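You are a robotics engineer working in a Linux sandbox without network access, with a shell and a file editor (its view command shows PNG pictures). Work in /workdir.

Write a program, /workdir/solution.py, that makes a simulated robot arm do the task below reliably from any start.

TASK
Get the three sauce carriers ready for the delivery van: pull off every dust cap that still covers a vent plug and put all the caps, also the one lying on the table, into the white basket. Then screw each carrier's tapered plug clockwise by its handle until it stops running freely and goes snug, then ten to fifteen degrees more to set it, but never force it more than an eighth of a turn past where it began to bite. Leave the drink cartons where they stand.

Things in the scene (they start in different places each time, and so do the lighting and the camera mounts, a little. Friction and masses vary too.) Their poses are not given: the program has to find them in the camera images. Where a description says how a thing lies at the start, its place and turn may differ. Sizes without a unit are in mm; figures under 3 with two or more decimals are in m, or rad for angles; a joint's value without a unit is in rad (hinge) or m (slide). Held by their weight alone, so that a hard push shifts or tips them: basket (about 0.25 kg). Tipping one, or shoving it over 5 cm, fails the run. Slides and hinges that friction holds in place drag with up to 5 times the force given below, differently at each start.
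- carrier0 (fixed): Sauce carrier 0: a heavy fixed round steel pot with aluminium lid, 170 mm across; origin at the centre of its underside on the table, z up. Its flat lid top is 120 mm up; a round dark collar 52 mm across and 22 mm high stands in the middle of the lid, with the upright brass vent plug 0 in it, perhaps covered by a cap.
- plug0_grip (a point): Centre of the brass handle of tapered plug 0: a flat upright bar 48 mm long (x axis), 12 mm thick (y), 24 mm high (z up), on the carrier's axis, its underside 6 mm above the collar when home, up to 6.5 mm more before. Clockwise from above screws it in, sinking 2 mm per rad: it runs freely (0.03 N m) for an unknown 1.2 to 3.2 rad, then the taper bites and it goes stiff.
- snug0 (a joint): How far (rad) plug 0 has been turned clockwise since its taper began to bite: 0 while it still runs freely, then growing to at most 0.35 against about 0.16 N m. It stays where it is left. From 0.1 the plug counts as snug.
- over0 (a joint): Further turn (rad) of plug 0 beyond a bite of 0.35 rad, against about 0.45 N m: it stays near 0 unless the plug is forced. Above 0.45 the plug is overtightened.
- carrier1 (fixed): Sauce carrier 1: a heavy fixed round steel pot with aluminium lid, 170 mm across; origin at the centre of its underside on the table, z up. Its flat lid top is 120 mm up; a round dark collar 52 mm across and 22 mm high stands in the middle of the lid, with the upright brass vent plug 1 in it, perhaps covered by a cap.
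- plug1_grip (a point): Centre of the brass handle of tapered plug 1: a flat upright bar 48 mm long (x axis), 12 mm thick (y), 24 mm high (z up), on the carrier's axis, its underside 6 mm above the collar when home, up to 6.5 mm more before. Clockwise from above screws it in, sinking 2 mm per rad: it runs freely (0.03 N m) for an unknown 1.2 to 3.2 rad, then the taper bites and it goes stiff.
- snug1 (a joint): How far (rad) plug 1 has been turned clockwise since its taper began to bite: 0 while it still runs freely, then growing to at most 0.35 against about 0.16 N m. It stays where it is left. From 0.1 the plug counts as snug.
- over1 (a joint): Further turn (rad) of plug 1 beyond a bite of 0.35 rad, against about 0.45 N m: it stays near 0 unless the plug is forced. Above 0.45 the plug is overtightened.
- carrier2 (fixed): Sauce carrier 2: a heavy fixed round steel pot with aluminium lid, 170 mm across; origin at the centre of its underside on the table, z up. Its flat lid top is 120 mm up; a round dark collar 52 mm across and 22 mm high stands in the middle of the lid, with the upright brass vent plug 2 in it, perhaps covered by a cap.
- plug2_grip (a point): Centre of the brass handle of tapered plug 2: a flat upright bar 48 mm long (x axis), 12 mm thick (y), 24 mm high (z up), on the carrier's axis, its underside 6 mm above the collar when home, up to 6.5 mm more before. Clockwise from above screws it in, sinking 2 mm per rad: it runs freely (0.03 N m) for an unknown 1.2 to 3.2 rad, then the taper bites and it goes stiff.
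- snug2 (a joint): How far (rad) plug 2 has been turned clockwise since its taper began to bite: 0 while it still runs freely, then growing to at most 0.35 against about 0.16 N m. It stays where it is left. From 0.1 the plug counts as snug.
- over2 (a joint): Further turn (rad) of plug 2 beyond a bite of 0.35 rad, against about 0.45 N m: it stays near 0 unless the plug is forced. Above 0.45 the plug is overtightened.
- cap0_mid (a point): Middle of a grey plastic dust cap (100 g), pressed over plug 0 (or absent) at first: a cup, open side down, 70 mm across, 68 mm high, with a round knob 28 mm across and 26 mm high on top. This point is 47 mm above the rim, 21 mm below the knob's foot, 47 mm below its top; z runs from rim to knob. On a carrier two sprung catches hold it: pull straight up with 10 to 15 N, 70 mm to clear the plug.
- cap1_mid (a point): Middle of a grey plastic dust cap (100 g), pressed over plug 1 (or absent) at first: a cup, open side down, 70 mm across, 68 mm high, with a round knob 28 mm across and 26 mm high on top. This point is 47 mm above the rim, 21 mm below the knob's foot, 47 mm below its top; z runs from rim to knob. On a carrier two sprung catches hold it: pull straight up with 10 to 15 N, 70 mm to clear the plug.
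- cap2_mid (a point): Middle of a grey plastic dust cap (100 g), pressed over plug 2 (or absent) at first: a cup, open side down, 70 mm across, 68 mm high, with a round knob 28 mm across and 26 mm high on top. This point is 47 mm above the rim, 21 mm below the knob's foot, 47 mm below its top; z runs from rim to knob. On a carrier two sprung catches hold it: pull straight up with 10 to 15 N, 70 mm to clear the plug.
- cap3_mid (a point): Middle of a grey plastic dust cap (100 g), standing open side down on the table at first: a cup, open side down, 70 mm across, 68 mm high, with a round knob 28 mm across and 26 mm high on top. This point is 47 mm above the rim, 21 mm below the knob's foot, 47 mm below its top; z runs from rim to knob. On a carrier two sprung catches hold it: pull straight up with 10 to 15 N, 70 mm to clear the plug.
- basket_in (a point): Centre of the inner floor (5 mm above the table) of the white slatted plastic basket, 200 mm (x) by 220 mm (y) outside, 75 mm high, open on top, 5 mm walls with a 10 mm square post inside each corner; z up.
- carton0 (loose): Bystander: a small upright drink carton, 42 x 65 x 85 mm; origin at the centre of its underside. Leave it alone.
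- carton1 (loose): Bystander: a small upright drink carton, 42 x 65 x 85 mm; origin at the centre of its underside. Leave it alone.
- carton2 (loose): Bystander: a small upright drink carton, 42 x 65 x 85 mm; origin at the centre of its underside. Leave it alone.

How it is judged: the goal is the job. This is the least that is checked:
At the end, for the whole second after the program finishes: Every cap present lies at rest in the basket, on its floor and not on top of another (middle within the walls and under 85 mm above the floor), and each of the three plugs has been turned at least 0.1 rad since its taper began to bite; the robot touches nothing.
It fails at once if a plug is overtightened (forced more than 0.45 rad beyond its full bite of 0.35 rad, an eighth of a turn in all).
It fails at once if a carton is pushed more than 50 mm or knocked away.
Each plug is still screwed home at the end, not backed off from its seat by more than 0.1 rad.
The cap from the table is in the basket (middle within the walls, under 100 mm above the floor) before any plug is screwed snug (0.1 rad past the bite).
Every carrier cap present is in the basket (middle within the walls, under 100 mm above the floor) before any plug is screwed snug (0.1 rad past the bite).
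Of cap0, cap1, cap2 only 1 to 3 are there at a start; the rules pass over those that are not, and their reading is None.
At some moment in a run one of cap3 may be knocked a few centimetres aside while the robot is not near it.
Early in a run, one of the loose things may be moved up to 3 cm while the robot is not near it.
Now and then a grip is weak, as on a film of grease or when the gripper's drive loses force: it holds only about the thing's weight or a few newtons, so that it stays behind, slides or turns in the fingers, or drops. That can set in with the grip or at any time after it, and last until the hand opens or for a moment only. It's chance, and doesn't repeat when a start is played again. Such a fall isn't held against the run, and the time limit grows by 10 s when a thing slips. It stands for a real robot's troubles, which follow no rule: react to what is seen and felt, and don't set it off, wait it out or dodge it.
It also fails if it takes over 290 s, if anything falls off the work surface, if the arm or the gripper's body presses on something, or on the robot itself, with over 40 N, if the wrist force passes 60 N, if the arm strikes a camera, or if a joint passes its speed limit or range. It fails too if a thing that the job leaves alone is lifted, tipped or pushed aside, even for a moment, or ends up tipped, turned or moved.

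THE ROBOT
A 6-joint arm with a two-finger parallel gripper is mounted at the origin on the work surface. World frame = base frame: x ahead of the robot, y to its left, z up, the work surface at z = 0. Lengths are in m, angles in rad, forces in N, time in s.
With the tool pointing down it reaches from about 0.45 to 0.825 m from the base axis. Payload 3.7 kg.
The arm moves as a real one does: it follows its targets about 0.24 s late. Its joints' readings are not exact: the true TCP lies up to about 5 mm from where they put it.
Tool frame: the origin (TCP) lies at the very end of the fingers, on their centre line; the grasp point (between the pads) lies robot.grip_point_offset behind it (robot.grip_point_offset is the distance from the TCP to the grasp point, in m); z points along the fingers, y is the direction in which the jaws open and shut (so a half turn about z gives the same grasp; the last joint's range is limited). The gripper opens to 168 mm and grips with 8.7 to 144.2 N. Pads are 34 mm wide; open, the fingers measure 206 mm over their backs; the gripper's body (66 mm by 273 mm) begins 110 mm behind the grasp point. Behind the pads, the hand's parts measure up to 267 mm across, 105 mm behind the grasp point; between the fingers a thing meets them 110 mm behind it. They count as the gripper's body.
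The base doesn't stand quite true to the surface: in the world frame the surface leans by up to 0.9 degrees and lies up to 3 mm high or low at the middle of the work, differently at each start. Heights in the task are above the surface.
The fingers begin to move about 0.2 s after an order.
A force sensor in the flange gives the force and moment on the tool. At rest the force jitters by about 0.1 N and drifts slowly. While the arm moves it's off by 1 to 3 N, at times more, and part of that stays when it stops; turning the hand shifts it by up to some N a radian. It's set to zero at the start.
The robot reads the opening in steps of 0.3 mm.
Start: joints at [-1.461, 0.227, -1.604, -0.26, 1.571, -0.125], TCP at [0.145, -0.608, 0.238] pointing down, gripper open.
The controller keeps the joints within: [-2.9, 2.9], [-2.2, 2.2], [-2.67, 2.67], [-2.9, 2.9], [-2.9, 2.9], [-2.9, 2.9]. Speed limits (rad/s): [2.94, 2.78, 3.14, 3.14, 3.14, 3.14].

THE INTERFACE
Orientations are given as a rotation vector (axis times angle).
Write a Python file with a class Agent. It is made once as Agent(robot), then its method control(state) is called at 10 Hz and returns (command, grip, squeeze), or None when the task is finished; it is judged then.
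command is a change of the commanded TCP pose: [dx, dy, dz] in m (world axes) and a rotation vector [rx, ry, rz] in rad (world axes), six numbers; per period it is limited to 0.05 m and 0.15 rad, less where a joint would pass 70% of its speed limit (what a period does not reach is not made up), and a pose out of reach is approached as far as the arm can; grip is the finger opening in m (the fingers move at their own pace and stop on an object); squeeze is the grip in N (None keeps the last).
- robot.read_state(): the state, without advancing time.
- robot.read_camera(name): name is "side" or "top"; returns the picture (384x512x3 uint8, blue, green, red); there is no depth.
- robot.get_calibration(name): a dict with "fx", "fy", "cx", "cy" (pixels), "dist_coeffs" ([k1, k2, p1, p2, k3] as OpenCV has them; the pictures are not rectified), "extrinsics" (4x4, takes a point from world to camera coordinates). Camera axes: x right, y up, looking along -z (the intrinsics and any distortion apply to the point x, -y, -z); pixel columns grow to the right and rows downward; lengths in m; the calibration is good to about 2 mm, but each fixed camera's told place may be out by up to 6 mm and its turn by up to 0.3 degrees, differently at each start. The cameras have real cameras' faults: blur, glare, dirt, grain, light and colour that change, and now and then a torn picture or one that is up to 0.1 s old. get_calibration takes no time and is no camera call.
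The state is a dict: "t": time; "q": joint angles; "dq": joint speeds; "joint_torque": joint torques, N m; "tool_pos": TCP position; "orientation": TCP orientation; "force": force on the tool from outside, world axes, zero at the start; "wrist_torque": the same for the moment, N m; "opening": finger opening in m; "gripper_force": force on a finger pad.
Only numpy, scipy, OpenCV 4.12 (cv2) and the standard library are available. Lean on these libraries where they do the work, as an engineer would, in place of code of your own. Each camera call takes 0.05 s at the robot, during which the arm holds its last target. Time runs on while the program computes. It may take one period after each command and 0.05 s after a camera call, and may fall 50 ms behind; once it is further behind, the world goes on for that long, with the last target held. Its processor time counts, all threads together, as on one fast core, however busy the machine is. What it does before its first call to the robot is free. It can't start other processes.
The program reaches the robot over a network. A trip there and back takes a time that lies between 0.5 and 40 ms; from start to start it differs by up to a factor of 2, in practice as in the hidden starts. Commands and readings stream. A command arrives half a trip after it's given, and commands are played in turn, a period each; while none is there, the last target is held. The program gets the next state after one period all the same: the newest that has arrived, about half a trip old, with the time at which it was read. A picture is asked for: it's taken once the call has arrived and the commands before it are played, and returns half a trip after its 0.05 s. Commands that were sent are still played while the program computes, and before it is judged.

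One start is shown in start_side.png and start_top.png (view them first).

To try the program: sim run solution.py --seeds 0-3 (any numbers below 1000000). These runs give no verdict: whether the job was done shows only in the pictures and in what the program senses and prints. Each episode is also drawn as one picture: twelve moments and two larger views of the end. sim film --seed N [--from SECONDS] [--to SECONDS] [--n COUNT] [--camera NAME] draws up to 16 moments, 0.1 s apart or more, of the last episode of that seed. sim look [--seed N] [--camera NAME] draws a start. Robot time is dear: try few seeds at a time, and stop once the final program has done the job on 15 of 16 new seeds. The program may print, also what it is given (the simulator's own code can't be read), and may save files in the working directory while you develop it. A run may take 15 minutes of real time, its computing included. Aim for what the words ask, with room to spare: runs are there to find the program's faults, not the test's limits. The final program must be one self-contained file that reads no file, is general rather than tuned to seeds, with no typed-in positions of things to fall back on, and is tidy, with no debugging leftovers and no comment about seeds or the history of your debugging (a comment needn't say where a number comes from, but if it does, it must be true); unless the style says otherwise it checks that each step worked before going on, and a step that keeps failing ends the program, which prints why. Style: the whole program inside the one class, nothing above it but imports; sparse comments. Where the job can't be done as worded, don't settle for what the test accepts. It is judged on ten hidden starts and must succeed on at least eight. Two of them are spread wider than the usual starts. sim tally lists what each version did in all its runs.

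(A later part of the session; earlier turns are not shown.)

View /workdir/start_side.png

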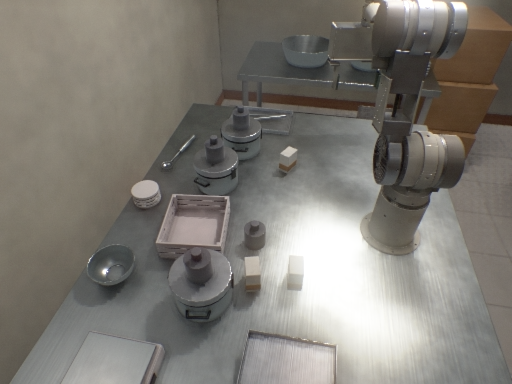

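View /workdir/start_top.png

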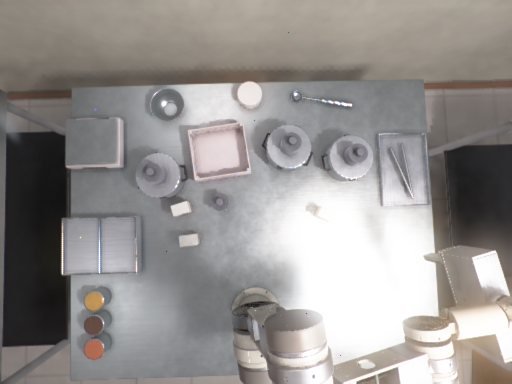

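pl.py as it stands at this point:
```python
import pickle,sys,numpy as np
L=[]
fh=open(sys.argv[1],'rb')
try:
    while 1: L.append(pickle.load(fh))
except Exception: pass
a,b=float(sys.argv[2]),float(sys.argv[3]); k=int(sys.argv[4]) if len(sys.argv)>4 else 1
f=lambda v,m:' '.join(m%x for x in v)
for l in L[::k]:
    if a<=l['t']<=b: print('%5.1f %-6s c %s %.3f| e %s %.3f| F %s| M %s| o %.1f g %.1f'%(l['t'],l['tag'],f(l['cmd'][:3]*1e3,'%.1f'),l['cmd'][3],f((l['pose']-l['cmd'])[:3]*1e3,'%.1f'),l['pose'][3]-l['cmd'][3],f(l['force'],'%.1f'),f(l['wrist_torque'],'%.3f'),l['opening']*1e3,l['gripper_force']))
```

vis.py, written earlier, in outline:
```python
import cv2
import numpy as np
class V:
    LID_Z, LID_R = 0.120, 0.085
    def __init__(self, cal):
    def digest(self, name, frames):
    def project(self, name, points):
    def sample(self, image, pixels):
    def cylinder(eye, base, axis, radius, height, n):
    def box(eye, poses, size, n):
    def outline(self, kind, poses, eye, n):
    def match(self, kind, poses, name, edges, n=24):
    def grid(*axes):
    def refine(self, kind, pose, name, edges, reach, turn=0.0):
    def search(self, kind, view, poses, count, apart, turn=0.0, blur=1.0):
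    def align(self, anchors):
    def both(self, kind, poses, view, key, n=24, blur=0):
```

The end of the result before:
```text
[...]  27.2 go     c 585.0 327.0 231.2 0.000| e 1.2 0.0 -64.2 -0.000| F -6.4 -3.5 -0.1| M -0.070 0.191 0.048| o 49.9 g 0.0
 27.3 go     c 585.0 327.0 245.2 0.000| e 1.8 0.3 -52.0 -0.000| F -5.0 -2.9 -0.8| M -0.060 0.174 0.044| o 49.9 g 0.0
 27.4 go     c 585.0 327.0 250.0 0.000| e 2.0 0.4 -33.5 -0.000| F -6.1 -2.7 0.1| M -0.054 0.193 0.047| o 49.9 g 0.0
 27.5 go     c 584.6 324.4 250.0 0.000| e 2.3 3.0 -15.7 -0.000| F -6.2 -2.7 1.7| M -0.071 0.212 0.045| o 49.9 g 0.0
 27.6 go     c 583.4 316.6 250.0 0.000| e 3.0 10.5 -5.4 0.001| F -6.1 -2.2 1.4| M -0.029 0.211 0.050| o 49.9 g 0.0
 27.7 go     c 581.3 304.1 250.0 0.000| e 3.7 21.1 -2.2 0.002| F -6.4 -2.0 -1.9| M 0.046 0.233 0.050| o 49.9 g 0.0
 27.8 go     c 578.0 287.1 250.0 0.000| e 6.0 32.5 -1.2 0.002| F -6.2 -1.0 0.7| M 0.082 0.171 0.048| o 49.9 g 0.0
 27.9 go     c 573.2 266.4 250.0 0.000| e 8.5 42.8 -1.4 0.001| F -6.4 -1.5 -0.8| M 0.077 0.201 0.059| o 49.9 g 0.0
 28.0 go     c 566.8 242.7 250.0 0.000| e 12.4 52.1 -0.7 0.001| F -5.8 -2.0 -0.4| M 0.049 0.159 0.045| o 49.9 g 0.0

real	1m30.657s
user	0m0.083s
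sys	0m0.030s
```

```bash
cd /workdir; python3 pl.py data/e0.pkl 29 50 4 | cut -c1-125; python3 pl.py data/e0.pkl 50 69
```

```text
 29.2 go     c 416.3 5.2 250.0 0.000| e 28.3 24.6 2.2 -0.002| F -6.2 -3.8 -0.3| M -0.134 0.240 0.045| o 49.9 g 0.0
 29.6 go     c 406.5 0.0 229.5 0.000| e 7.1 1.7 21.4 -0.002| F -6.5 -2.8 1.1| M -0.129 0.190 0.051| o 49.9 g 0.0
 30.0 go     c 387.5 0.0 118.8 0.000| e 15.2 -0.4 75.8 0.001| F -4.9 -2.3 0.9| M -0.064 0.168 0.052| o 49.9 g 0.0
 30.4 go     c 380.0 0.0 75.0 0.000| e 3.7 -0.1 18.8 0.001| F -6.1 -2.3 -2.4| M -0.064 0.226 0.048| o 49.9 g 0.0
 30.8 go     c 380.0 0.0 75.0 0.000| e 0.6 -0.4 1.8 0.001| F -6.1 -2.5 0.7| M -0.065 0.186 0.053| o 49.9 g 0.0
 31.2 go     c 380.9 0.0 80.3 0.000| e -0.7 -0.5 -4.5 0.000| F -6.2 -3.1 0.3| M -0.071 0.186 0.048| o 49.9 g 0.0
 31.6 go     c 397.6 0.0 177.7 0.000| e -12.9 -0.9 -72.6 -0.000| F -7.1 -2.9 -2.3| M -0.075 0.206 0.052| o 49.9 g 0.0
 32.0 go     c 410.0 0.0 250.0 0.000| e -3.9 -1.6 -39.0 0.000| F -6.0 -2.7 0.7| M -0.083 0.165 0.051| o 49.9 g 0.0
 32.4 go     c 469.2 8.6 250.0 0.000| e -47.5 -8.0 -0.2 -0.001| F -7.4 -3.3 -0.2| M -0.084 0.381 0.053| o 37.4 g 0.0
 32.8 go     c 594.9 34.2 250.0 0.000| e -85.7 -19.4 1.8 -0.000| F -7.3 -3.4 0.9| M -0.105 0.288 0.061| o 35.9 g 0.0
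 33.2 go     c 678.1 56.8 250.0 0.000| e -50.3 -15.0 -0.8 0.001| F -4.1 -2.4 1.0| M -0.047 0.059 0.057| o 35.9 g 0.0
 33.6 go     c 682.0 58.0 250.0 0.000| e -4.0 -1.5 -2.8 0.001| F -6.2 -3.0 -0.8| M -0.055 0.141 0.055| o 35.9 g 0.0
 34.0 air    c 682.0 58.0 250.0 0.023| e -0.2 -0.7 1.0 -0.023| F -6.3 -3.2 -0.2| M -0.080 0.203 0.048| o 35.9 g 0.0
 34.4 air    c 682.0 58.0 250.0 0.201| e 0.0 -0.5 0.6 -0.129| F -6.6 -3.9 0.0| M -0.093 0.199 0.051| o 35.9 g 0.0
 34.8 air    c 682.0 58.0 250.0 0.535| e 0.0 -0.5 0.6 -0.232| F -6.1 -4.5 -0.1| M -0.126 0.204 0.059| o 35.9 g 0.0
 35.2 air    c 682.0 58.0 250.0 0.982| e 0.0 -0.5 0.6 -0.305| F -7.1 -6.5 0.5| M -0.177 0.221 0.092| o 35.9 g 0.0
 35.6 air    c 682.0 58.0 250.0 1.485| e 0.0 -0.5 0.6 -0.340| F -4.9 -9.6 0.1| M -0.275 0.184 0.100| o 35.9 g 0.0
 36.0 air    c 682.0 58.0 250.0 1.979| e 0.0 -0.5 0.6 -0.332| F -2.9 -10.4 0.4| M -0.314 0.094 0.109| o 35.9 g 0.0
 36.4 air    c 682.0 58.0 250.0 2.403| e 0.0 -0.5 0.6 -0.281| F -1.2 -10.8 -0.7| M -0.328 0.022 0.103| o 35.9 g 0.0
 36.8 air    c 682.0 58.0 250.0 2.701| e 0.0 -0.5 0.6 -0.194| F 1.3 -9.7 0.1| M -0.303 -0.052 0.083| o 35.9 g 0.0
 37.2 air    c 682.0 58.0 250.0 2.836| e 0.0 -0.5 0.6 -0.083| F 2.4 -9.5 -0.1| M -0.285 -0.083 0.082| o 35.9 g 0.0
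 37.6 air    c 682.0 58.0 250.0 2.842| e 0.0 -0.5 0.6 -0.006| F 2.8 -9.1 -0.1| M -0.276 -0.102 0.071| o 35.9 g 0.0
 38.0 air    c 682.0 58.0 250.0 2.842| e 0.1 -0.4 0.5 -0.000| F 2.6 -9.3 -0.1| M -0.278 -0.091 0.069| o 35.9 g 0.0
 38.4 air    c 682.0 58.0 250.0 2.722| e 0.1 -0.5 0.5 0.092| F 2.7 -9.3 0.3| M -0.273 -0.088 0.075| o 35.9 g 0.0
 38.8 air    c 682.0 58.0 250.0 2.562| e 0.1 -0.5 0.6 0.108| F 2.6 -10.0 -0.3| M -0.305 -0.076 0.082| o 35.9 g 0.0
 39.2 air    c 682.0 58.0 250.0 2.402| e 0.1 -0.5 0.5 0.108| F 0.7 -9.7 -0.2| M -0.294 -0.047 0.087| o 35.9 g 0.0
 39.6 air    c 682.0 58.0 250.0 2.242| e 0.1 -0.5 0.5 0.108| F 0.4 -10.2 -0.1| M -0.317 -0.032 0.090| o 35.9 g 0.0
 40.0 air    c 682.0 58.0 250.0 2.082| e 0.1 -0.5 0.5 0.108| F -0.2 -10.3 -0.7| M -0.318 -0.010 0.089| o 35.9 g 0.0
 40.4 air    c 682.0 58.0 250.0 1.922| e 0.1 -0.5 0.5 0.108| F -1.0 -10.4 -0.0| M -0.308 0.026 0.101| o 35.9 g 0.0
 40.8 air    c 682.0 58.0 250.0 1.762| e 0.1 -0.4 0.5 0.108| F -2.1 -10.9 -0.7| M -0.333 0.067 0.106| o 35.9 g 0.0
 41.2 air    c 682.0 58.0 250.0 1.602| e 0.1 -0.4 0.5 0.108| F -2.6 -10.6 -0.6| M -0.316 0.069 0.108| o 35.9 g 0.0
 41.6 air    c 682.0 58.0 250.0 1.442| e 0.1 -0.5 0.5 0.108| F -3.5 -10.4 -0.3| M -0.310 0.123 0.106| o 35.9 g 0.0
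 42.0 air    c 682.0 58.0 250.0 1.282| e 0.1 -0.4 0.5 0.108| F -4.4 -10.2 -0.5| M -0.302 0.146 0.109| o 35.9 g 0.0
 42.4 air    c 682.0 58.0 250.0 1.242| e 0.1 -0.4 0.5 0.016| F -5.4 -9.5 -0.2| M -0.284 0.168 0.098| o 35.9 g 0.0
 42.8 air    c 682.0 58.0 250.0 1.242| e 0.1 -0.4 0.5 0.001| F -4.7 -9.2 -0.0| M -0.275 0.153 0.106| o 35.9 g 0.0
 43.2 air    c 682.0 58.0 250.0 1.123| e 0.1 -0.4 0.5 0.104| F -5.1 -8.8 -0.2| M -0.264 0.164 0.111| o 35.9 g 0.0
 43.6 air    c 682.0 58.0 250.0 0.686| e 0.1 -0.4 0.5 0.303| F -5.6 -8.1 -0.5| M -0.243 0.184 0.091| o 35.9 g 0.0
 44.0 air    c 682.0 58.0 250.0 0.205| e 0.1 -0.4 0.5 0.313| F -6.2 -6.1 0.4| M -0.163 0.217 0.083| o 35.9 g 0.0
 44.4 air    c 682.0 58.0 250.0 0.000| e 0.1 -0.4 0.5 0.117| F -7.1 -4.0 -0.6| M -0.108 0.215 0.053| o 35.9 g 0.0
 44.8 down   c 682.0 58.0 186.3 0.000| e 1.1 -0.4 50.2 0.006| F -6.5 -2.8 1.3| M -0.077 0.202 0.048| o 35.9 g 0.0
 45.2 touch  c 682.0 58.0 165.0 0.000| e -0.9 -0.3 7.3 0.000| F -6.1 -2.7 -1.5| M -0.048 0.199 0.051| o 35.9 g 0.0
 45.6 touch  c 682.0 58.0 165.0 0.000| e 0.4 -0.4 1.8 0.000| F -6.4 -3.2 0.2| M -0.072 0.208 0.056| o 35.9 g 0.0
 46.0 touch  c 682.0 58.0 163.0 0.000| e 0.1 -0.4 1.9 0.000| F -6.2 -2.8 -0.1| M -0.053 0.199 0.057| o 35.9 g 0.0
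 46.4 touch  c 682.0 58.0 161.0 0.000| e 0.0 -0.4 1.9 0.000| F -6.4 -3.2 0.1| M -0.073 0.204 0.050| o 35.9 g 0.0
 46.8 touch  c 682.0 58.0 159.0 0.000| e 0.0 -0.4 1.9 0.000| F -6.0 -2.8 0.1| M -0.073 0.193 0.044| o 35.9 g 0.0
 47.2 touch  c 682.0 58.0 157.0 0.000| e 0.0 -0.4 1.9 0.000| F -6.3 -2.3 0.4| M -0.049 0.197 0.056| o 35.9 g 0.0
 47.6 touch  c 682.0 58.0 155.0 0.000| e 0.0 -0.4 1.9 0.000| F -6.3 -3.1 0.3| M -0.063 0.197 0.048| o 35.9 g 0.0
 48.0 touch  c 682.0 58.0 153.0 0.000| e 0.0 -0.4 1.9 0.000| F -5.8 -3.0 -0.0| M -0.065 0.185 0.053| o 35.9 g 0.0
 48.4 touch  c 682.0 58.0 151.0 0.000| e 0.0 -0.4 1.9 0.000| F -6.3 -3.2 0.2| M -0.065 0.191 0.052| o 35.9 g 0.0
 48.8 touch  c 682.0 58.0 149.0 0.000| e 0.1 -0.5 1.9 -0.000| F -6.0 -2.6 0.1| M -0.053 0.180 0.047| o 35.9 g 0.0
 49.2 touch  c 682.0 58.0 147.0 0.000| e 0.1 -0.5 1.9 -0.000| F -6.6 -2.5 0.4| M -0.056 0.203 0.049| o 35.9 g 0.0
 49.6 touch  c 682.0 58.0 151.3 0.000| e 0.3 -0.5 -3.1 -0.000| F -16.5 -2.6 15.1| M -0.119 3.016 -0.030| o 35.9 g 7.3
 50.0 touch  c 682.0 58.0 151.3 0.000| e -0.1 -0.5 -0.2 -0.000| F -6.3 -3.0 0.2| M -0.076 0.201 0.052| o 35.9 g 0.0
 50.1 touch  c 682.0 58.0 151.3 0.000| e -0.1 -0.5 0.1 -0.000| F -5.8 -3.1 -0.0| M -0.068 0.182 0.046| o 35.9 g 0.0
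 50.2 touch  c 682.0 58.0 151.3 0.000| e -0.0 -0.5 0.2 -0.000| F -5.9 -3.2 -0.2| M -0.079 0.181 0.046| o 35.9 g 0.0
 50.3 touch  c 682.0 58.0 158.3 0.000| e -0.0 -0.5 -6.7 -0.000| F -5.6 -3.1 -0.2| M -0.074 0.187 0.049| o 35.9 g 0.0
 50.4 touch  c 682.0 58.0 158.3 0.000| e -0.3 -0.5 -6.1 -0.000| F -5.7 -2.9 -1.2| M -0.060 0.189 0.047| o 35.9 g 0.0
 50.5 touch  c 682.0 58.0 158.3 0.000| e -0.1 -0.5 -3.1 -0.000| F -6.5 -2.7 -0.7| M -0.064 0.201 0.060| o 35.9 g 0.0
 50.6 touch  c 682.0 58.0 158.3 0.000| e 0.5 -0.5 -0.2 -0.000| F -5.9 -2.8 0.0| M -0.070 0.190 0.046| o 35.9 g 0.0
 50.7 touch  c 682.0 58.0 158.3 0.000| e 0.3 -0.5 0.5 -0.000| F -6.0 -2.6 0.0| M -0.069 0.197 0.051| o 35.9 g 0.0
 50.8 touch  c 682.0 58.0 158.3 0.000| e 0.1 -0.5 0.4 -0.000| F -6.0 -3.1 -0.7| M -0.076 0.203 0.048| o 35.9 g 0.0
 50.9 touch  c 682.0 58.0 158.3 0.000| e 0.0 -0.5 0.4 -0.000| F -6.2 -3.0 -0.6| M -0.070 0.191 0.047| o 35.9 g 0.0
 51.0 touch  c 682.0 58.0 158.3 0.000| e 0.0 -0.5 0.4 -0.000| F -6.1 -3.2 -0.5| M -0.076 0.196 0.050| o 35.9 g 0.0
 51.1 close  c 682.0 58.0 158.3 0.000| e 0.0 -0.5 0.5 -0.000| F -6.2 -3.1 -0.6| M -0.084 0.200 0.054| o 35.9 g 0.0
 51.2 close  c 682.0 58.0 158.3 0.000| e 0.0 -0.5 0.5 -0.000| F -6.3 -3.0 -0.5| M -0.082 0.197 0.046| o 35.9 g 0.0
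 51.3 close  c 682.0 58.0 158.3 0.000| e 0.0 -0.5 0.5 -0.000| F -6.2 -3.2 -0.7| M -0.078 0.195 0.047| o 31.6 g 0.0
 51.4 close  c 682.0 58.0 158.3 0.000| e 0.1 -2.2 0.6 -0.000| F -6.6 -9.0 0.6| M -1.370 0.319 0.041| o 21.0 g 14.1
 51.5 close  c 682.0 58.0 158.3 0.000| e 0.1 -2.1 0.6 -0.001| F -6.8 -7.3 0.0| M -1.298 0.384 0.044| o 21.3 g 10.3
 51.6 close  c 682.0 58.0 158.3 0.000| e 0.1 -2.1 0.6 -0.001| F -6.8 -7.3 0.6| M -1.289 0.378 0.040| o 21.3 g 10.0
 51.7 close  c 682.0 58.0 158.3 0.000| e 0.1 -2.1 0.6 -0.000| F -6.8 -7.3 0.6| M -1.298 0.376 0.038| o 21.3 g 10.0
 51.8 close  c 682.0 58.0 158.3 0.000| e 0.1 -2.1 0.6 -0.000| F -6.6 -7.2 0.4| M -1.295 0.378 0.051| o 21.3 g 10.0
 51.9 close  c 682.0 58.0 158.3 0.000| e 0.1 -2.1 0.6 -0.001| F -6.6 -7.3 0.4| M -1.293 0.377 0.048| o 21.3 g 10.0
 52.0 close  c 682.0 58.0 158.3 0.000| e 0.1 -2.1 0.6 -0.001| F -6.8 -7.4 0.4| M -1.293 0.380 0.046| o 21.3 g 10.0
 52.1 close  c 682.0 58.0 158.3 0.000| e 0.1 -2.1 0.6 -0.001| F -6.8 -7.3 0.8| M -1.294 0.377 0.042| o 21.3 g 10.0
 52.2 close  c 682.0 58.0 158.3 0.000| e 0.1 -2.1 0.6 -0.001| F -6.7 -7.3 0.5| M -1.296 0.384 0.045| o 21.3 g 10.0
 52.3 close  c 682.0 58.0 158.3 0.000| e 0.1 -2.1 0.6 -0.000| F -6.8 -7.7 0.4| M -1.332 0.379 0.045| o 21.3 g 10.0
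 52.4 close  c 682.0 58.0 158.3 0.000| e 0.1 -2.0 0.6 -0.000| F -6.7 -8.3 0.4| M -1.554 0.367 0.044| o 21.3 g 10.0
 52.5 close  c 682.0 58.0 158.3 0.000| e 0.1 -2.0 0.6 -0.000| F -6.7 -8.7 0.3| M -1.592 0.364 0.042| o 21.3 g 10.0
 52.6 centre c 682.0 57.8 158.3 0.000| e 0.2 -1.8 0.6 -0.000| F -6.6 -8.4 0.2| M -1.591 0.360 0.039| o 21.3 g 10.0
 52.7 centre c 682.0 57.6 158.3 0.000| e 0.2 -1.6 0.6 -0.000| F -6.8 -8.6 0.2| M -1.592 0.360 0.042| o 21.3 g 10.0
 52.8 centre c 681.9 57.4 158.4 0.000| e 0.2 -1.4 0.6 -0.000| F -6.7 -8.5 -0.0| M -1.588 0.364 0.043| o 21.3 g 10.0
 52.9 centre c 681.9 57.1 158.4 0.000| e 0.2 -1.2 0.6 -0.000| F -6.6 -8.6 -0.6| M -1.582 0.304 0.046| o 21.3 g 10.0
 53.0 centre c 681.9 56.9 158.4 0.000| e 0.2 -1.0 0.6 -0.000| F -6.3 -8.8 -1.4| M -1.589 0.264 0.044| o 21.3 g 10.0
 53.1 centre c 681.9 56.7 158.3 0.000| e 0.2 -0.7 0.7 -0.000| F -6.2 -8.6 -1.9| M -1.570 0.238 0.036| o 21.3 g 10.0
 53.2 centre c 681.9 56.5 158.3 0.000| e 0.2 -0.5 0.7 0.000| F -6.3 -8.1 -2.3| M -1.576 0.228 0.042| o 21.3 g 10.0
 53.3 centre c 681.9 56.3 158.2 0.000| e 0.2 -0.4 0.8 0.000| F -6.0 -7.8 -2.5| M -1.331 0.233 0.031| o 21.3 g 10.0
 53.4 centre c 681.9 56.1 158.1 0.000| e 0.2 -0.2 0.9 0.001| F -6.7 -7.6 -2.9| M -1.375 0.302 0.037| o 21.3 g 10.0
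 53.5 centre c 681.8 55.9 158.0 0.000| e 0.2 -0.1 1.0 0.000| F -6.5 -7.5 -1.6| M -1.300 0.249 0.042| o 21.3 g 10.0
 53.6 centre c 681.8 55.7 158.0 0.000| e 0.2 0.1 1.0 0.000| F -5.8 -6.8 -1.1| M -1.154 0.064 0.047| o 21.3 g 10.0
 53.7 centre c 681.8 55.6 158.0 0.000| e 0.2 0.1 1.0 0.000| F -5.9 -6.7 -0.5| M -1.021 0.105 0.043| o 21.3 g 10.0
 53.8 centre c 681.8 55.5 158.0 0.000| e 0.2 0.2 0.9 0.000| F -6.2 -6.0 0.3| M -0.852 0.176 0.045| o 21.3 g 10.0
 53.9 centre c 681.8 55.3 158.0 0.000| e 0.2 0.3 0.9 0.000| F -6.2 -5.4 1.1| M -0.684 0.217 0.043| o 21.3 g 10.0
 54.0 centre c 681.8 55.3 158.1 0.000| e 0.2 0.3 0.8 0.000| F -6.7 -4.8 2.1| M -0.501 0.230 0.047| o 21.3 g 10.0
 54.1 centre c 681.8 55.2 158.2 0.000| e 0.3 0.3 0.7 0.000| F -6.3 -4.1 2.3| M -0.300 0.234 0.040| o 21.3 g 10.0
 54.2 centre c 681.8 55.2 158.3 0.000| e 0.3 0.3 0.5 0.000| F -6.4 -3.5 2.9| M -0.109 0.213 0.044| o 21.3 g 10.0
 54.3 centre c 681.8 55.1 158.4 0.000| e 0.3 0.3 0.4 0.000| F -6.0 -2.8 2.4| M 0.086 0.159 0.049| o 21.3 g 10.0
 54.4 centre c 681.8 55.2 158.5 0.000| e 0.2 0.2 0.4 0.000| F -6.2 -2.3 1.5| M 0.256 0.145 0.042| o 21.3 g 10.0
 54.5 centre c 681.8 55.2 158.6 0.000| e 0.3 0.1 0.3 0.000| F -5.9 -1.8 0.8| M 0.382 0.135 0.045| o 21.3 g 10.0
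 54.6 centre c 681.8 55.2 158.6 0.000| e 0.1 0.1 0.3 0.000| F -5.1 -0.9 0.8| M 0.564 -0.131 0.049| o 20.4 g 29.6
 54.7 centre c 681.8 55.2 158.6 0.000| e 0.1 0.1 0.3 0.000| F -4.0 -1.1 0.3| M 0.542 -0.374 0.043| o 20.4 g 30.0
 54.8 centre c 681.8 55.2 158.6 0.000| e -0.0 0.1 0.3 0.000| F -3.6 -0.6 0.4| M 0.691 -0.524 0.048| o 20.4 g 30.0
 54.9 centre c 681.8 55.2 158.6 0.000| e -0.0 0.1 0.3 0.000| F -3.5 -0.4 0.3| M 0.783 -0.613 0.046| o 20.4 g 30.0
 55.0 centre c 681.8 55.2 158.6 0.000| e -0.1 0.1 0.3 0.000| F -3.1 -0.0 0.3| M 0.810 -0.673 0.049| o 20.4 g 30.0
 55.1 turn   c 681.9 55.3 158.6 -0.025| e -0.2 -0.1 0.3 0.025| F -3.1 0.5 0.3| M 0.968 -0.736 0.050| o 20.4 g 30.0
 55.2 turn   c 682.0 55.5 158.6 -0.050| e -0.3 -0.3 0.4 0.047| F -2.7 0.8 0.3| M 1.106 -0.775 0.075| o 20.4 g 30.0
 55.3 turn   c 682.2 55.6 158.6 -0.075| e -0.5 -0.4 0.4 0.058| F -2.5 1.7 -0.8| M 1.252 -0.802 0.091| o 20.4 g 30.0
 55.4 turn   c 682.3 55.8 158.5 -0.100| e -0.6 -0.6 0.5 0.064| F -2.2 2.4 -2.2| M 1.388 -0.859 0.083| o 20.4 g 30.0
 55.5 turn   c 682.5 56.0 158.4 -0.125| e -0.8 -0.8 0.6 0.066| F -2.0 2.6 -3.6| M 1.543 -0.926 0.084| o 20.4 g 30.0
 55.6 turn   c 682.6 56.3 158.2 -0.150| e -0.9 -1.0 0.8 0.067| F -2.1 3.4 -5.0| M 1.723 -0.909 0.085| o 20.4 g 30.0
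 55.7 turn   c 682.8 56.5 158.0 -0.175| e -1.0 -1.3 0.9 0.067| F -3.3 3.2 -3.6| M 1.793 -0.618 0.085| o 20.4 g 30.0
 55.8 turn   c 682.9 56.8 157.8 -0.200| e -0.9 -1.4 1.0 0.067| F -4.4 2.5 -2.6| M 1.486 -0.292 0.079| o 20.4 g 30.0
 55.9 turn   c 683.0 57.0 157.7 -0.225| e -0.9 -1.5 1.0 0.067| F -5.5 2.1 -1.5| M 1.204 0.048 0.077| o 20.4 g 30.0
 56.0 turn   c 683.0 57.2 157.6 -0.250| e -0.7 -1.6 1.0 0.067| F -7.7 1.1 1.3| M 1.035 0.541 0.065| o 20.4 g 30.0
 56.1 turn   c 682.9 57.4 157.6 -0.275| e -0.4 -1.6 0.8 0.067| F -8.3 0.1 3.0| M 0.727 1.020 0.054| o 20.4 g 30.0
 56.2 turn   c 682.8 57.5 157.7 -0.300| e -0.1 -1.6 0.6 0.067| F -10.8 -0.9 3.7| M 0.399 1.454 0.052| o 20.4 g 30.0
 56.3 turn   c 682.6 57.6 157.8 -0.325| e 0.1 -1.6 0.4 0.067| F -11.0 -1.6 4.3| M 0.135 1.606 0.043| o 20.4 g 30.0
 56.4 turn   c 682.4 57.7 158.0 -0.350| e 0.3 -1.6 0.3 0.067| F -9.8 -1.6 3.8| M 0.063 1.526 0.047| o 20.4 g 30.0
 56.5 turn   c 682.3 57.7 158.1 -0.375| e 0.4 -1.6 0.2 0.067| F -9.8 -2.9 3.4| M -0.097 1.445 0.038| o 20.4 g 30.0
 56.6 turn   c 682.1 57.8 158.2 -0.400| e 0.6 -1.5 0.0 0.067| F -9.3 -2.8 2.6| M -0.286 1.366 0.048| o 20.4 g 30.0
 56.7 turn   c 682.0 57.8 158.3 -0.425| e 0.6 -1.4 -0.1 0.067| F -8.6 -2.7 1.7| M -0.411 1.164 0.054| o 20.4 g 30.0
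 56.8 turn   c 681.9 57.8 158.3 -0.450| e 0.5 -1.3 -0.1 0.067| F -6.6 -3.6 -0.4| M -0.437 0.511 0.066| o 20.4 g 30.0
 56.9 turn   c 681.9 57.8 158.3 -0.475| e 0.3 -1.2 0.1 0.067| F -4.2 -3.5 -3.9| M -0.613 -0.236 0.069| o 20.4 g 30.0
 57.0 turn   c 682.0 57.8 158.1 -0.500| e 0.0 -1.1 0.3 0.067| F -2.0 -4.2 -6.0| M -0.727 -0.768 0.077| o 20.4 g 30.0
 57.1 turn   c 682.1 57.7 157.8 -0.525| e -0.2 -0.9 0.5 0.067| F -0.8 -4.5 -7.8| M -0.829 -1.068 0.091| o 20.4 g 30.0
 57.2 turn   c 682.3 57.7 157.5 -0.550| e -0.4 -0.8 0.9 0.067| F 0.1 -4.0 -8.5| M -0.791 -1.152 0.079| o 20.4 g 30.0
 57.3 turn   c 682.6 57.6 157.1 -0.575| e -0.6 -0.8 1.3 0.067| F -0.1 -4.0 -9.4| M -0.736 -1.158 0.085| o 20.4 g 30.0
 57.4 turn   c 682.8 57.6 156.7 -0.600| e -0.8 -0.7 1.6 0.067| F -0.0 -3.8 -10.5| M -0.709 -1.089 0.085| o 20.4 g 30.0
 57.5 turn   c 683.1 57.6 156.2 -0.625| e -0.8 -0.7 1.9 0.067| F -1.3 -3.7 -5.6| M -0.721 -0.644 0.068| o 20.4 g 30.0
 57.6 turn   c 683.3 57.6 156.0 -0.650| e -0.8 -0.6 1.8 0.067| F -4.2 -3.8 0.0| M -0.791 0.092 0.052| o 20.4 g 30.0
 57.7 turn   c 683.3 57.5 155.9 -0.675| e -0.5 -0.6 1.7 0.067| F -7.8 -4.0 3.7| M -0.832 1.058 0.032| o 20.4 g 30.0
 57.8 turn   c 683.3 57.5 156.1 -0.700| e -0.1 -0.6 1.3 0.067| F -10.5 -3.7 7.4| M -0.861 1.935 0.018| o 20.4 g 30.0
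 57.9 turn   c 683.1 57.5 156.3 -0.725| e 0.2 -0.6 1.0 0.067| F -11.3 -3.6 8.3| M -0.815 2.245 0.010| o 20.4 g 30.0
 58.0 turn   c 682.9 57.5 156.6 -0.750| e 0.5 -0.5 0.7 0.067| F -10.5 -2.6 7.5| M -0.772 2.172 0.022| o 20.4 g 30.0
 58.1 turn   c 682.7 57.5 156.9 -0.775| e 0.6 -0.5 0.4 0.067| F -10.7 -2.6 6.6| M -0.732 2.061 0.020| o 20.4 g 30.0
 58.2 turn   c 682.5 57.5 157.1 -0.800| e 0.8 -0.5 0.1 0.067| F -10.9 -3.0 5.8| M -0.709 1.948 0.026| o 20.4 g 30.0
 58.3 turn   c 682.3 57.5 157.3 -0.825| e 1.0 -0.5 -0.0 0.067| F -10.4 -2.7 4.3| M -0.687 1.806 0.025| o 20.4 g 30.0
 58.4 turn   c 682.2 57.5 157.5 -0.850| e 1.1 -0.4 -0.1 0.067| F -7.3 -2.2 0.2| M -0.615 1.319 0.027| o 20.4 g 30.0
 58.5 turn   c 682.1 57.6 157.4 -0.875| e 0.9 -0.4 -0.0 0.067| F -4.5 -2.4 -2.0| M -0.541 0.494 0.049| o 20.4 g 30.0
 58.6 turn   c 682.2 57.6 157.3 -0.900| e 0.6 -0.3 0.2 0.067| F -1.2 -1.5 -5.7| M -0.440 -0.588 0.068| o 20.4 g 30.0
 58.7 turn   c 682.4 57.7 157.1 -0.925| e 0.1 -0.3 0.5 0.067| F 1.9 -1.5 -8.9| M -0.354 -1.478 0.073| o 20.4 g 30.0
 58.8 turn   c 682.7 57.7 156.7 -0.950| e -0.2 -0.4 0.9 0.067| F 4.1 -1.4 -10.0| M -0.307 -1.877 0.077| o 20.4 g 30.0
 58.9 turn   c 683.1 57.8 156.3 -0.975| e -0.6 -0.4 1.3 0.067| F 4.7 -1.8 -11.4| M -0.371 -2.050 0.082| o 20.4 g 30.0
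 59.0 turn   c 683.5 57.9 155.8 -1.000| e -1.1 -0.4 1.7 0.067| F 5.5 -2.0 -9.9| M -0.442 -2.283 0.077| o 20.4 g 30.0
 59.1 turn   c 684.0 57.9 155.4 -1.025| e -1.4 -0.4 1.9 0.067| F 4.1 -2.8 -5.3| M -0.569 -1.860 0.068| o 20.4 g 30.0
 59.2 turn   c 684.4 57.9 155.1 -1.050| e -1.4 -0.4 1.9 0.067| F 0.0 -2.8 -1.5| M -0.751 -0.704 0.052| o 20.4 g 30.0
 59.3 turn   c 684.6 57.9 155.0 -1.075| e -1.2 -0.4 1.8 0.067| F -5.1 -2.7 3.4| M -0.864 0.821 0.030| o 20.4 g 30.0
 59.4 turn   c 684.7 58.0 155.1 -1.100| e -0.7 -0.5 1.4 0.067| F -9.8 -2.6 9.3| M -0.927 2.397 0.004| o 20.4 g 30.0
 59.5 turn   c 684.5 58.0 155.5 -1.125| e -0.3 -0.6 0.9 0.067| F -13.4 -3.2 10.8| M -0.978 3.359 -0.008| o 20.4 g 30.1
 59.6 turn   c 684.2 58.0 155.9 -1.150| e 0.1 -0.5 0.5 0.067| F -14.2 -3.1 11.1| M -0.985 3.650 -0.011| o 20.4 g 30.1
 59.7 turn   c 683.9 58.0 156.3 -1.175| e 0.4 -0.5 0.1 0.067| F -13.0 -2.4 9.0| M -0.942 3.475 -0.004| o 20.4 g 30.1
 59.8 turn   c 683.6 58.0 156.6 -1.200| e 0.6 -0.5 -0.3 0.067| F -12.3 -3.0 8.8| M -0.881 3.042 -0.013| o 20.4 g 30.0
 59.9 turn   c 683.4 58.0 156.9 -1.225| e 0.8 -0.5 -0.5 0.067| F -9.2 -2.8 5.8| M -0.766 2.393 0.001| o 20.4 g 30.0
 60.0 turn   c 683.3 58.0 157.1 -1.250| e 0.7 -0.5 -0.5 0.067| F -5.9 -2.5 -0.8| M -0.653 1.407 0.017| o 20.4 g 30.0
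 60.1 turn   c 683.3 58.1 157.1 -1.275| e 0.5 -0.5 -0.4 0.067| F -1.9 -2.2 -4.4| M -0.517 0.327 0.045| o 20.4 g 30.0
 60.2 turn   c 683.4 58.1 156.9 -1.300| e 0.1 -0.5 -0.0 0.067| F 1.4 -1.5 -8.1| M -0.461 -0.752 0.055| o 20.4 g 30.0
 60.3 turn   c 683.7 58.2 156.5 -1.325| e -0.3 -0.5 0.4 0.067| F 4.0 -1.5 -10.6| M -0.458 -1.520 0.070| o 20.4 g 30.0
 60.4 turn   c 684.1 58.2 156.1 -1.350| e -0.8 -0.5 0.8 0.067| F 5.3 -1.3 -13.0| M -0.431 -1.790 0.080| o 20.4 g 30.0
 60.5 turn   c 684.6 58.3 155.5 -1.375| e -1.2 -0.6 1.4 0.067| F 6.4 -1.5 -13.3| M -0.441 -2.043 0.078| o 20.4 g 30.0
 60.6 turn   c 685.1 58.4 154.9 -1.400| e -1.7 -0.6 1.7 0.067| F 6.7 -2.1 -8.6| M -0.487 -2.185 0.066| o 20.4 g 30.0
 60.7 turn   c 685.6 58.4 154.6 -1.425| e -1.8 -0.6 1.9 0.067| F 2.7 -3.0 -4.3| M -0.730 -0.916 0.052| o 20.4 g 30.0
 60.8 turn   c 685.9 58.4 154.4 -1.450| e -1.7 -0.6 1.8 0.067| F -3.1 -3.6 0.7| M -0.964 0.986 0.020| o 20.4 g 30.0
 60.9 turn   c 686.1 58.4 154.4 -1.475| e -1.3 -0.6 1.5 0.067| F -10.3 -4.0 7.9| M -1.061 3.034 -0.014| o 20.4 g 30.0
 61.0 turn   c 685.9 58.4 154.6 -1.500| e -0.8 -0.6 1.0 0.067| F -13.8 -4.0 11.6| M -1.090 4.314 -0.030| o 20.4 g 30.1
 61.1 turn   c 685.6 58.3 155.1 -1.525| e -0.3 -0.5 0.5 0.067| F -16.7 -4.3 11.1| M -1.101 4.870 -0.035| o 20.4 g 30.1
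 61.2 turn   c 685.2 58.3 155.5 -1.550| e 0.2 -0.5 0.1 0.067| F -16.2 -3.7 10.2| M -1.043 4.709 -0.033| o 20.4 g 30.1
 61.3 turn   c 684.8 58.3 155.9 -1.575| e 0.6 -0.5 -0.3 0.067| F -14.7 -3.7 9.3| M -1.016 4.430 -0.034| o 20.4 g 30.1
 61.4 turn   c 684.4 58.3 156.2 -1.600| e 0.8 -0.4 -0.5 0.067| F -12.9 -3.4 5.9| M -0.950 3.786 -0.013| o 20.4 g 30.1
 61.5 turn   c 684.1 58.3 156.4 -1.625| e 0.8 -0.4 -0.6 0.067| F -7.7 -3.4 -0.3| M -0.924 2.361 0.018| o 20.4 g 30.0
 61.6 turn   c 684.1 58.2 156.4 -1.650| e 0.6 -0.4 -0.4 0.067| F -2.7 -3.4 -5.5| M -0.921 0.867 0.040| o 20.4 g 30.0
 61.7 turn   c 684.2 58.2 156.1 -1.675| e 0.2 -0.4 -0.1 0.067| F 2.1 -3.9 -9.2| M -0.962 -0.454 0.059| o 20.4 g 30.0
 61.8 turn   c 684.5 58.2 155.7 -1.700| e -0.3 -0.4 0.4 0.067| F 6.1 -3.4 -11.6| M -0.982 -1.510 0.070| o 20.4 g 30.0
 61.9 turn   c 685.0 58.2 155.2 -1.725| e -0.8 -0.4 0.9 0.067| F 7.9 -3.6 -12.8| M -1.003 -1.977 0.085| o 20.4 g 30.0
 62.0 turn   c 685.6 58.2 154.7 -1.750| e -1.4 -0.3 1.5 0.067| F 8.4 -3.9 -14.0| M -1.065 -2.165 0.097| o 20.4 g 30.0
 62.1 turn   c 686.2 58.2 154.1 -1.775| e -1.8 -0.3 1.8 0.067| F 6.9 -4.5 -9.1| M -1.094 -1.741 0.081| o 20.4 g 30.0
 62.2 turn   c 686.7 58.1 153.7 -1.800| e -1.9 -0.3 1.9 0.067| F 1.7 -4.8 -3.8| M -1.079 -0.201 0.045| o 20.4 g 30.0
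 62.3 turn   c 687.0 58.0 153.5 -1.825| e -1.7 -0.2 1.8 0.067| F -5.3 -4.1 2.6| M -0.976 1.928 0.011| o 20.4 g 30.0
 62.4 turn   c 687.0 58.0 153.6 -1.850| e -1.2 -0.2 1.4 0.067| F -11.6 -3.7 9.4| M -0.854 3.846 -0.017| o 20.4 g 30.1
 62.5 turn   c 686.8 58.0 153.9 -1.875| e -0.7 -0.2 1.0 0.067| F -15.8 -4.3 11.5| M -0.784 4.990 -0.044| o 20.4 g 30.1
 62.6 turn   c 686.4 57.9 154.4 -1.900| e -0.2 -0.1 0.5 0.067| F -16.4 -3.8 11.2| M -0.745 5.323 -0.034| o 20.4 g 30.2
 62.7 turn   c 686.0 57.9 154.8 -1.925| e 0.2 -0.1 0.1 0.067| F -15.2 -4.0 10.0| M -0.796 5.050 -0.040| o 20.4 g 30.1
 62.8 turn   c 685.6 57.9 155.2 -1.950| e 0.6 -0.1 -0.3 0.068| F -14.3 -4.5 8.9| M -0.809 4.793 -0.025| o 20.4 g 30.1
 62.9 turn   c 685.3 57.8 155.5 -1.975| e 0.8 -0.0 -0.5 0.068| F -11.5 -4.2 3.3| M -0.907 3.955 -0.002| o 20.4 g 30.1
 63.0 turn   c 685.1 57.8 155.6 -2.000| e 0.7 0.0 -0.4 0.068| F -6.8 -5.1 -1.5| M -1.119 2.439 0.023| o 20.4 g 30.0
 63.1 turn   c 685.1 57.7 155.5 -2.025| e 0.5 0.1 -0.2 0.068| F -1.2 -6.0 -4.9| M -1.345 0.993 0.053| o 20.4 g 30.0
 63.2 turn   c 685.3 57.6 155.3 -2.050| e 0.1 0.2 0.1 0.068| F 2.6 -6.5 -8.5| M -1.501 -0.113 0.072| o 20.4 g 30.0
 63.3 turn   c 685.6 57.5 154.9 -2.075| e -0.4 0.2 0.4 0.068| F 5.1 -6.3 -9.7| M -1.375 -0.689 0.077| o 20.4 g 30.0
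 63.4 turn   c 686.0 57.3 154.5 -2.100| e -0.8 0.3 0.8 0.068| F 5.4 -6.0 -10.2| M -1.271 -0.855 0.074| o 20.4 g 30.0
 63.5 turn   c 686.5 57.2 154.0 -2.125| e -1.3 0.3 1.2 0.068| F 5.8 -5.4 -10.7| M -1.188 -0.997 0.080| o 20.4 g 30.0
 63.6 turn   c 687.0 57.1 153.6 -2.150| e -1.6 0.3 1.4 0.068| F 4.1 -4.8 -6.2| M -0.888 -0.440 0.067| o 20.4 g 30.0
 63.7 turn   c 687.4 57.1 153.3 -2.175| e -1.6 0.3 1.5 0.068| F -1.0 -4.8 -1.9| M -0.697 1.107 0.045| o 20.4 g 30.0
 63.8 turn   c 687.6 57.0 153.2 -2.200| e -1.3 0.4 1.3 0.068| F -6.9 -3.8 3.3| M -0.483 2.771 0.017| o 20.4 g 30.0
 63.9 turn   c 687.6 57.0 153.3 -2.225| e -0.9 0.5 1.1 0.068| F -10.8 -3.6 6.7| M -0.410 3.974 -0.004| o 20.4 g 30.1
 64.0 turn   c 687.4 57.0 153.5 -2.250| e -0.5 0.5 0.7 0.068| F -13.5 -3.8 8.6| M -0.387 4.658 -0.014| o 20.4 g 30.1
 64.1 turn   c 687.1 56.9 153.9 -2.275| e -0.1 0.5 0.4 0.068| F -13.7 -4.1 8.8| M -0.459 4.746 -0.013| o 20.4 g 30.1
 64.2 turn   c 686.8 56.9 154.2 -2.300| e 0.2 0.5 0.0 0.068| F -13.4 -4.2 7.1| M -0.483 4.550 -0.009| o 20.4 g 30.1
 64.3 turn   c 686.5 56.9 154.4 -2.325| e 0.5 0.5 -0.2 0.068| F -12.3 -4.5 6.6| M -0.439 4.358 -0.003| o 20.4 g 30.1
 64.4 turn   c 686.2 56.8 154.7 -2.350| e 0.7 0.5 -0.4 0.068| F -11.6 -4.6 4.0| M -0.463 4.117 0.007| o 20.4 g 30.1
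 64.5 turn   c 686.0 56.7 154.8 -2.375| e 0.7 0.5 -0.4 0.068| F -8.1 -4.6 -0.8| M -0.529 3.155 0.028| o 20.4 g 30.0
 64.6 turn   c 685.9 56.7 154.7 -2.400| e 0.6 0.4 -0.3 0.068| F -4.3 -4.5 -3.8| M -0.555 2.154 0.041| o 20.4 g 30.0
 64.7 turn   c 686.0 56.6 154.5 -2.425| e 0.3 0.4 -0.1 0.068| F -1.3 -4.7 -6.0| M -0.569 1.257 0.065| o 20.4 g 30.0
 64.8 turn   c 686.2 56.6 154.3 -2.450| e -0.0 0.4 0.2 0.068| F 1.0 -4.7 -6.9| M -0.557 0.640 0.064| o 20.4 g 30.0
 64.9 turn   c 686.5 56.5 154.0 -2.475| e -0.4 0.3 0.5 0.068| F 2.6 -4.1 -8.4| M -0.359 0.178 0.065| o 20.4 g 30.0
 65.0 turn   c 686.8 56.5 153.6 -2.500| e -0.8 0.3 0.9 0.067| F 3.0 -4.4 -9.3| M -0.227 0.112 0.062| o 20.4 g 30.0
 65.1 turn   c 687.2 56.4 153.2 -2.525| e -1.1 0.2 1.3 0.067| F 2.5 -3.4 -10.8| M -0.056 0.264 0.070| o 20.4 g 30.0
 65.2 turn   c 687.5 56.4 152.7 -2.550| e -1.3 0.2 1.6 0.067| F 1.3 -3.0 -9.4| M 0.087 0.588 0.069| o 20.4 g 30.0
 65.3 turn   c 687.8 56.4 152.3 -2.575| e -1.3 0.2 1.7 0.067| F -2.0 -2.6 -2.4| M 0.278 1.605 0.054| o 20.4 g 30.0
 65.4 turn   c 688.0 56.4 152.2 -2.600| e -1.0 0.1 1.6 0.067| F -6.5 -2.2 1.7| M 0.388 2.828 0.025| o 20.4 g 30.0
 65.5 turn   c 688.0 56.5 152.2 -2.625| e -0.7 0.1 1.4 0.067| F -9.2 -2.9 4.7| M 0.391 3.718 0.023| o 20.4 g 30.1
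 65.6 turn   c 687.8 56.5 152.4 -2.650| e -0.4 0.1 1.1 0.067| F -11.4 -2.8 6.6| M 0.367 4.249 0.019| o 20.4 g 30.1
 65.7 turn   c 687.6 56.5 152.6 -2.675| e -0.1 0.0 0.9 0.067| F -11.3 -3.1 6.4| M 0.217 4.311 0.017| o 20.4 g 30.1
 65.8 turn   c 687.4 56.5 152.9 -2.700| e 0.1 0.0 0.6 0.067| F -10.7 -4.6 5.6| M 0.016 4.167 0.020| o 20.4 g 30.1
 65.9 turn   c 687.2 56.5 153.1 -2.725| e 0.3 0.1 0.4 0.067| F -10.2 -5.4 3.9| M -0.179 4.007 0.035| o 20.4 g 30.0
 66.0 turn   c 687.1 56.4 153.2 -2.750| e 0.5 0.1 0.3 0.067| F -9.6 -5.1 2.6| M -0.275 3.856 0.036| o 20.4 g 30.0
 66.1 turn   c 686.9 56.3 153.3 -2.775| e 0.6 0.1 0.2 0.067| F -9.6 -5.9 0.9| M -0.233 3.787 0.042| o 20.4 g 30.0
 66.2 turn   c 686.8 56.2 153.3 -2.800| e 0.6 0.2 0.3 0.067| F -8.2 -5.7 -0.8| M -0.271 3.324 0.052| o 20.4 g 30.0
 66.3 turn   c 686.7 56.1 153.2 -2.825| e 0.6 0.2 0.3 0.067| F -6.4 -5.5 -2.3| M -0.245 2.762 0.060| o 20.4 g 30.0
 66.4 turn   c 686.7 56.0 153.1 -2.850| e 0.4 0.2 0.5 0.067| F -4.5 -5.6 -3.7| M -0.199 2.234 0.064| o 20.4 g 30.0
 66.5 turn   c 686.7 55.9 152.9 -2.875| e 0.2 0.2 0.6 0.067| F -2.3 -5.5 -4.2| M -0.150 1.789 0.077| o 20.4 g 30.0
 66.6 turn   c 686.9 55.8 152.7 -2.900| e 0.0 0.2 0.8 0.067| F -1.8 -5.2 -4.5| M -0.066 1.571 0.076| o 20.4 g 30.0
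 66.7 end    c 686.9 55.8 152.7 -2.900| e 0.0 0.1 0.7 0.042| F -1.8 -5.9 -4.8| M -0.016 1.586 0.068| o 20.4 g 30.0
 66.8 end    c 686.9 55.8 152.7 -2.900| e 0.1 0.1 0.7 0.021| F -1.8 -5.0 -6.1| M 0.041 1.585 0.075| o 20.4 g 30.0
 66.9 end    c 686.9 55.8 152.7 -2.900| e 0.1 0.1 0.7 0.010| F -1.9 -5.3 -6.0| M 0.037 1.593 0.077| o 20.4 g 30.0
 67.0 end    c 686.9 55.8 152.7 -2.900| e 0.1 0.1 0.7 0.004| F -1.9 -5.2 -6.5| M 0.045 1.585 0.071| o 20.4 g 30.0
 67.1 end    c 686.9 55.8 152.7 -2.900| e 0.1 0.0 0.7 0.002| F -1.9 -5.2 -6.6| M 0.044 1.580 0.068| o 20.4 g 30.0
 67.2 end    c 686.9 55.8 152.7 -2.900| e 0.1 0.0 0.7 0.000| F -1.8 -5.0 -6.7| M 0.045 1.579 0.077| o 20.4 g 30.0
 67.3 end    c 686.9 55.8 152.7 -2.900| e 0.1 0.0 0.7 -0.000| F -1.8 -5.4 -6.3| M 0.046 1.575 0.081| o 20.4 g 30.0
 67.4 end    c 686.9 55.8 152.7 -2.900| e 0.1 0.0 0.7 -0.000| F -1.7 -5.2 -6.4| M 0.044 1.571 0.079| o 20.4 g 30.0
 67.5 end    c 686.9 55.8 152.7 -2.900| e 0.1 0.0 0.7 -0.000| F -1.9 -5.4 -6.3| M 0.045 1.577 0.077| o 20.4 g 30.0
 67.6 end    c 686.9 55.8 152.7 -2.900| e 0.1 0.0 0.7 -0.000| F -1.9 -5.3 -6.1| M 0.040 1.579 0.077| o 20.4 g 30.0
 67.7 end    c 686.9 55.8 152.7 -2.900| e 0.1 0.0 0.7 -0.000| F -2.0 -5.3 -6.3| M 0.043 1.572 0.081| o 20.4 g 30.0
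 67.8 end    c 686.9 55.8 152.7 -2.900| e 0.1 0.0 0.7 -0.000| F -1.7 -5.4 -6.1| M 0.046 1.578 0.073| o 20.4 g 30.0
 67.9 end    c 686.9 55.8 152.7 -2.900| e 0.6 0.0 1.2 -0.000| F 4.6 -6.7 1.2| M -0.201 -0.168 0.046| o 24.6 g 0.0
 68.0 end    c 686.9 55.8 152.7 -2.900| e 1.0 -0.1 1.5 -0.001| F 3.8 -6.3 0.1| M -0.190 -0.133 0.036| o 34.4 g 0.0
 68.1 end    c 686.9 55.8 152.7 -2.900| e 1.0 -0.2 1.5 -0.001| F 3.4 -6.0 -0.1| M -0.167 -0.110 0.034| o 35.9 g 0.0
 68.2 end    c 686.9 55.8 152.7 -2.900| e 1.0 -0.3 1.5 -0.001| F 3.8 -6.3 0.4| M -0.186 -0.132 0.039| o 35.9 g 0.0
 68.3 end    c 686.9 55.8 152.7 -2.900| e 1.0 -0.4 1.5 -0.001| F 3.9 -6.4 0.1| M -0.191 -0.129 0.038| o 35.9 g 0.0
 68.4 end    c 686.9 55.8 152.7 -2.900| e 1.0 -0.4 1.5 -0.001| F 4.0 -6.2 0.0| M -0.187 -0.131 0.042| o 35.9 g 0.0
 68.5 end    c 686.9 55.8 152.7 -2.900| e 1.0 -0.5 1.5 -0.001| F 3.9 -6.3 -0.1| M -0.186 -0.130 0.042| o 35.9 g 0.0
 68.6 end    c 686.9 55.8 152.7 -2.900| e 1.0 -0.5 1.5 -0.000| F 4.1 -6.5 -0.1| M -0.183 -0.133 0.044| o 35.9 g 0.0
 68.7 end    c 686.9 55.8 158.1 -2.900| e 1.0 -0.5 -3.9 -0.000| F 4.1 -6.4 0.1| M -0.191 -0.133 0.042| o 35.9 g 0.0
 68.8 end    c 686.9 55.8 172.7 -2.900| e 0.6 -0.5 -18.7 -0.000| F 4.2 -6.2 -0.1| M -0.176 -0.165 0.042| o 35.9 g 0.0
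 68.9 end    c 686.9 55.8 192.7 -2.900| e -1.0 -0.5 -36.9 -0.000| F 3.1 -5.9 -2.2| M -0.180 -0.092 0.036| o 35.9 g 0.0
 69.0 end    c 686.9 55.8 212.7 -2.900| e -0.8 -0.5 -46.8 -0.000| F 3.9 -6.1 -2.1| M -0.177 -0.148 0.048| o 35.9 g 0.0
```

```bash
cd /workdir; python3 - <<'E'
import pickle,numpy as np
L=[];fh=open('data/e0.pkl','rb')
try:
    while 1:L.append(pickle.load(fh))
except: pass
for t in (0,4.1,9,22,25,29.3,30.9,32.1,34,52):
    l=L[int(t*10)];print(l['tool_pos'].round(3),l['q'].round(3))
E
cat > tc.py <<'E'
import pickle,time,sys,cv2,numpy as np
from vis import V
np.set_printoptions(precision=2,suppress=True,linewidth=220)
def field(im,cw,sig,A,B):
    log=cv2.GaussianBlur(np.log(im+12),(0,0),sig); L=log.mean(2,keepdims=True)
    ch=np.dstack([L,cv2.GaussianBlur(log-L,(0,0),.6)*cw])
    gx, gy = (cv2.Scharr(ch, -1, *d, scale=1 / 32) for d in ((1, 0), (0, 1)))
    f=np.dstack([(gy*gy-gx*gx).sum(2),(-2*gx*gy).sum(2)]); size=np.sqrt(np.linalg.norm(f,axis=2,keepdims=True))+1e-6
    return f/(size*(size+A+B*np.median(size)))
S=[]
for s in range(24):
    d=pickle.load(open('data/c%d.pkl'%s,'rb')); v=V(d['cal'])
    view={c:v.digest(c,d['im'][c]) for c in v.cams}
    def area(step,yaws=[0]):
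        g=v.grid(np.arange(.2,.85,step),np.arange(-.65,.65,step),[0],yaws); r=np.hypot(g[:,0],g[:,1]); return g[(r>.25)&(r<.88)]
    def away(g,ps,r):
        for p in ps: g=g[np.hypot(*(g[:,:2]-p[1][:2]).T)>r]
        return g
    pots=v.search('pot',view,area(.007),6,.1)[:3]
    b=v.search('basket',view,away(area(.012,np.arange(0,np.pi,np.pi/24)),pots,.17),4,.03,.1,1.5)[:1]
    v.align([(p,.12) for p in pots]+[(b[0],.06)])
    ca=v.jsearch('carton',view,away(away(area(.008,np.arange(0,np.pi,np.pi/8)),pots,.1),b,.11),8,.04,.25,key='edges')[:3]
    g=away(away(away(area(.005),pots,.115),b,.13),ca,.05)
    gt=v.jsearch('cap',view,g,8,.03,blur=.6)[0][1]
    masks={}
    for c in view:
        m=np.ones((384,512),np.float32)
        for k,l in(('pot',pots),('basket',b),('carton',ca)):
            for f in l:
                p=v.outline(k,np.float32([f[1]]),v.cams[c]['eye'],24)[0][0]
                cv2.fillConvexPoly(m,cv2.convexHull(v.project(c,p).round().astype(np.int32)),0)
        masks[c]=cv2.erode(m,np.ones((3,3)))[...,None]
    S.append((v,view,g,gt,masks))
for cw,sig,A,B,mk in[(.6,.6,.002,1,0),(.6,.6,.002,1,1),(2,.6,.002,1,1),(4,.6,.002,1,1),(2,.3,.002,1,1),(2,.9,.002,1,1),(2,.6,.001,.5,1),(2,.6,.004,2,1)]:
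    M=[]
    for v,view,g,gt,masks in S:
        vw={c:{'faint':field(view[c]['image'],cw,sig,A,B)*(masks[c] if mk else 1)} for c in view}
        r=v.jsearch('cap',vw,g,8,.03,blur=.6)
        t=[f[0] for f in r if np.hypot(*(f[1]-gt)[:2])<.006]; o=[f[0] for f in r if np.hypot(*(f[1]-gt)[:2])>=.006]
        M.append((max(t or [0]),max(o)))
    M=np.array(M);print(cw,sig,A,B,mk,np.sort(M[:,0]/M[:,1])[:6],(M[:,0]/M[:,1]).mean().round(2),M[:,0].min(),M[:,1].max())
E
OMP_NUM_THREADS=1 python3 tc.py
```

```text
[ 0.145 -0.607  0.238] [-1.461  0.227 -1.605 -0.26   1.571 -0.125]
[ 0.652 -0.175  0.311] [-0.377  0.349 -1.221 -0.     1.571 -0.377]
[ 0.652 -0.177  0.198] [-0.378  0.407 -1.496 -0.336  1.565 -0.377]
[0.587 0.323 0.31 ] [ 0.385  0.334 -1.244 -0.008  1.571  0.385]
[0.586 0.327 0.086] [ 0.392  0.55  -1.665 -0.646  1.571  0.393]
[0.433 0.019 0.252] [-0.138 -0.385 -2.125 -0.172  1.571 -0.136]
[ 0.381 -0.     0.077] [-0.208 -0.212 -2.644 -0.863  1.571 -0.208]
[ 0.409 -0.002  0.23 ] [-0.196 -0.462 -2.239 -0.211  1.571 -0.196]
[0.682 0.057 0.251] [-0.03   0.393 -1.345 -0.168  1.571 -0.03 ]
[0.682 0.056 0.159] [-0.03   0.476 -1.521 -0.427  1.566 -0.03 ]
0.6 0.6 0.002 1 0 [1.14 1.19 1.2  1.26 1.27 1.28] 1.65 0.29464895 0.41965628
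0.6 0.6 0.002 1 1 [1.12 1.16 1.21 1.23 1.24 1.24] 1.66 0.306027 0.41356885
2 0.6 0.002 1 1 [1.11 1.14 1.15 1.2  1.21 1.23] 1.64 0.3506738 0.41173205
4 0.6 0.002 1 1 [1.07 1.12 1.2  1.24 1.25 1.37] 1.69 0.3710999 0.40673393
2 0.3 0.002 1 1 [0.   1.2  1.24 1.27 1.38 1.49] 1.77 0.0 0.38941875100135803
2 0.9 0.002 1 1 [0.   0.99 1.02 1.1  1.16 1.21] 1.49 0.0 0.4327511787414551
2 0.6 0.001 0.5 1 [1.07 1.12 1.18 1.19 1.2  1.23] 1.61 0.3827076 0.4221269
2 0.6 0.004 2 1 [1.08 1.13 1.14 1.2  1.3  1.4 ] 1.69 0.29117274 0.3801754
```

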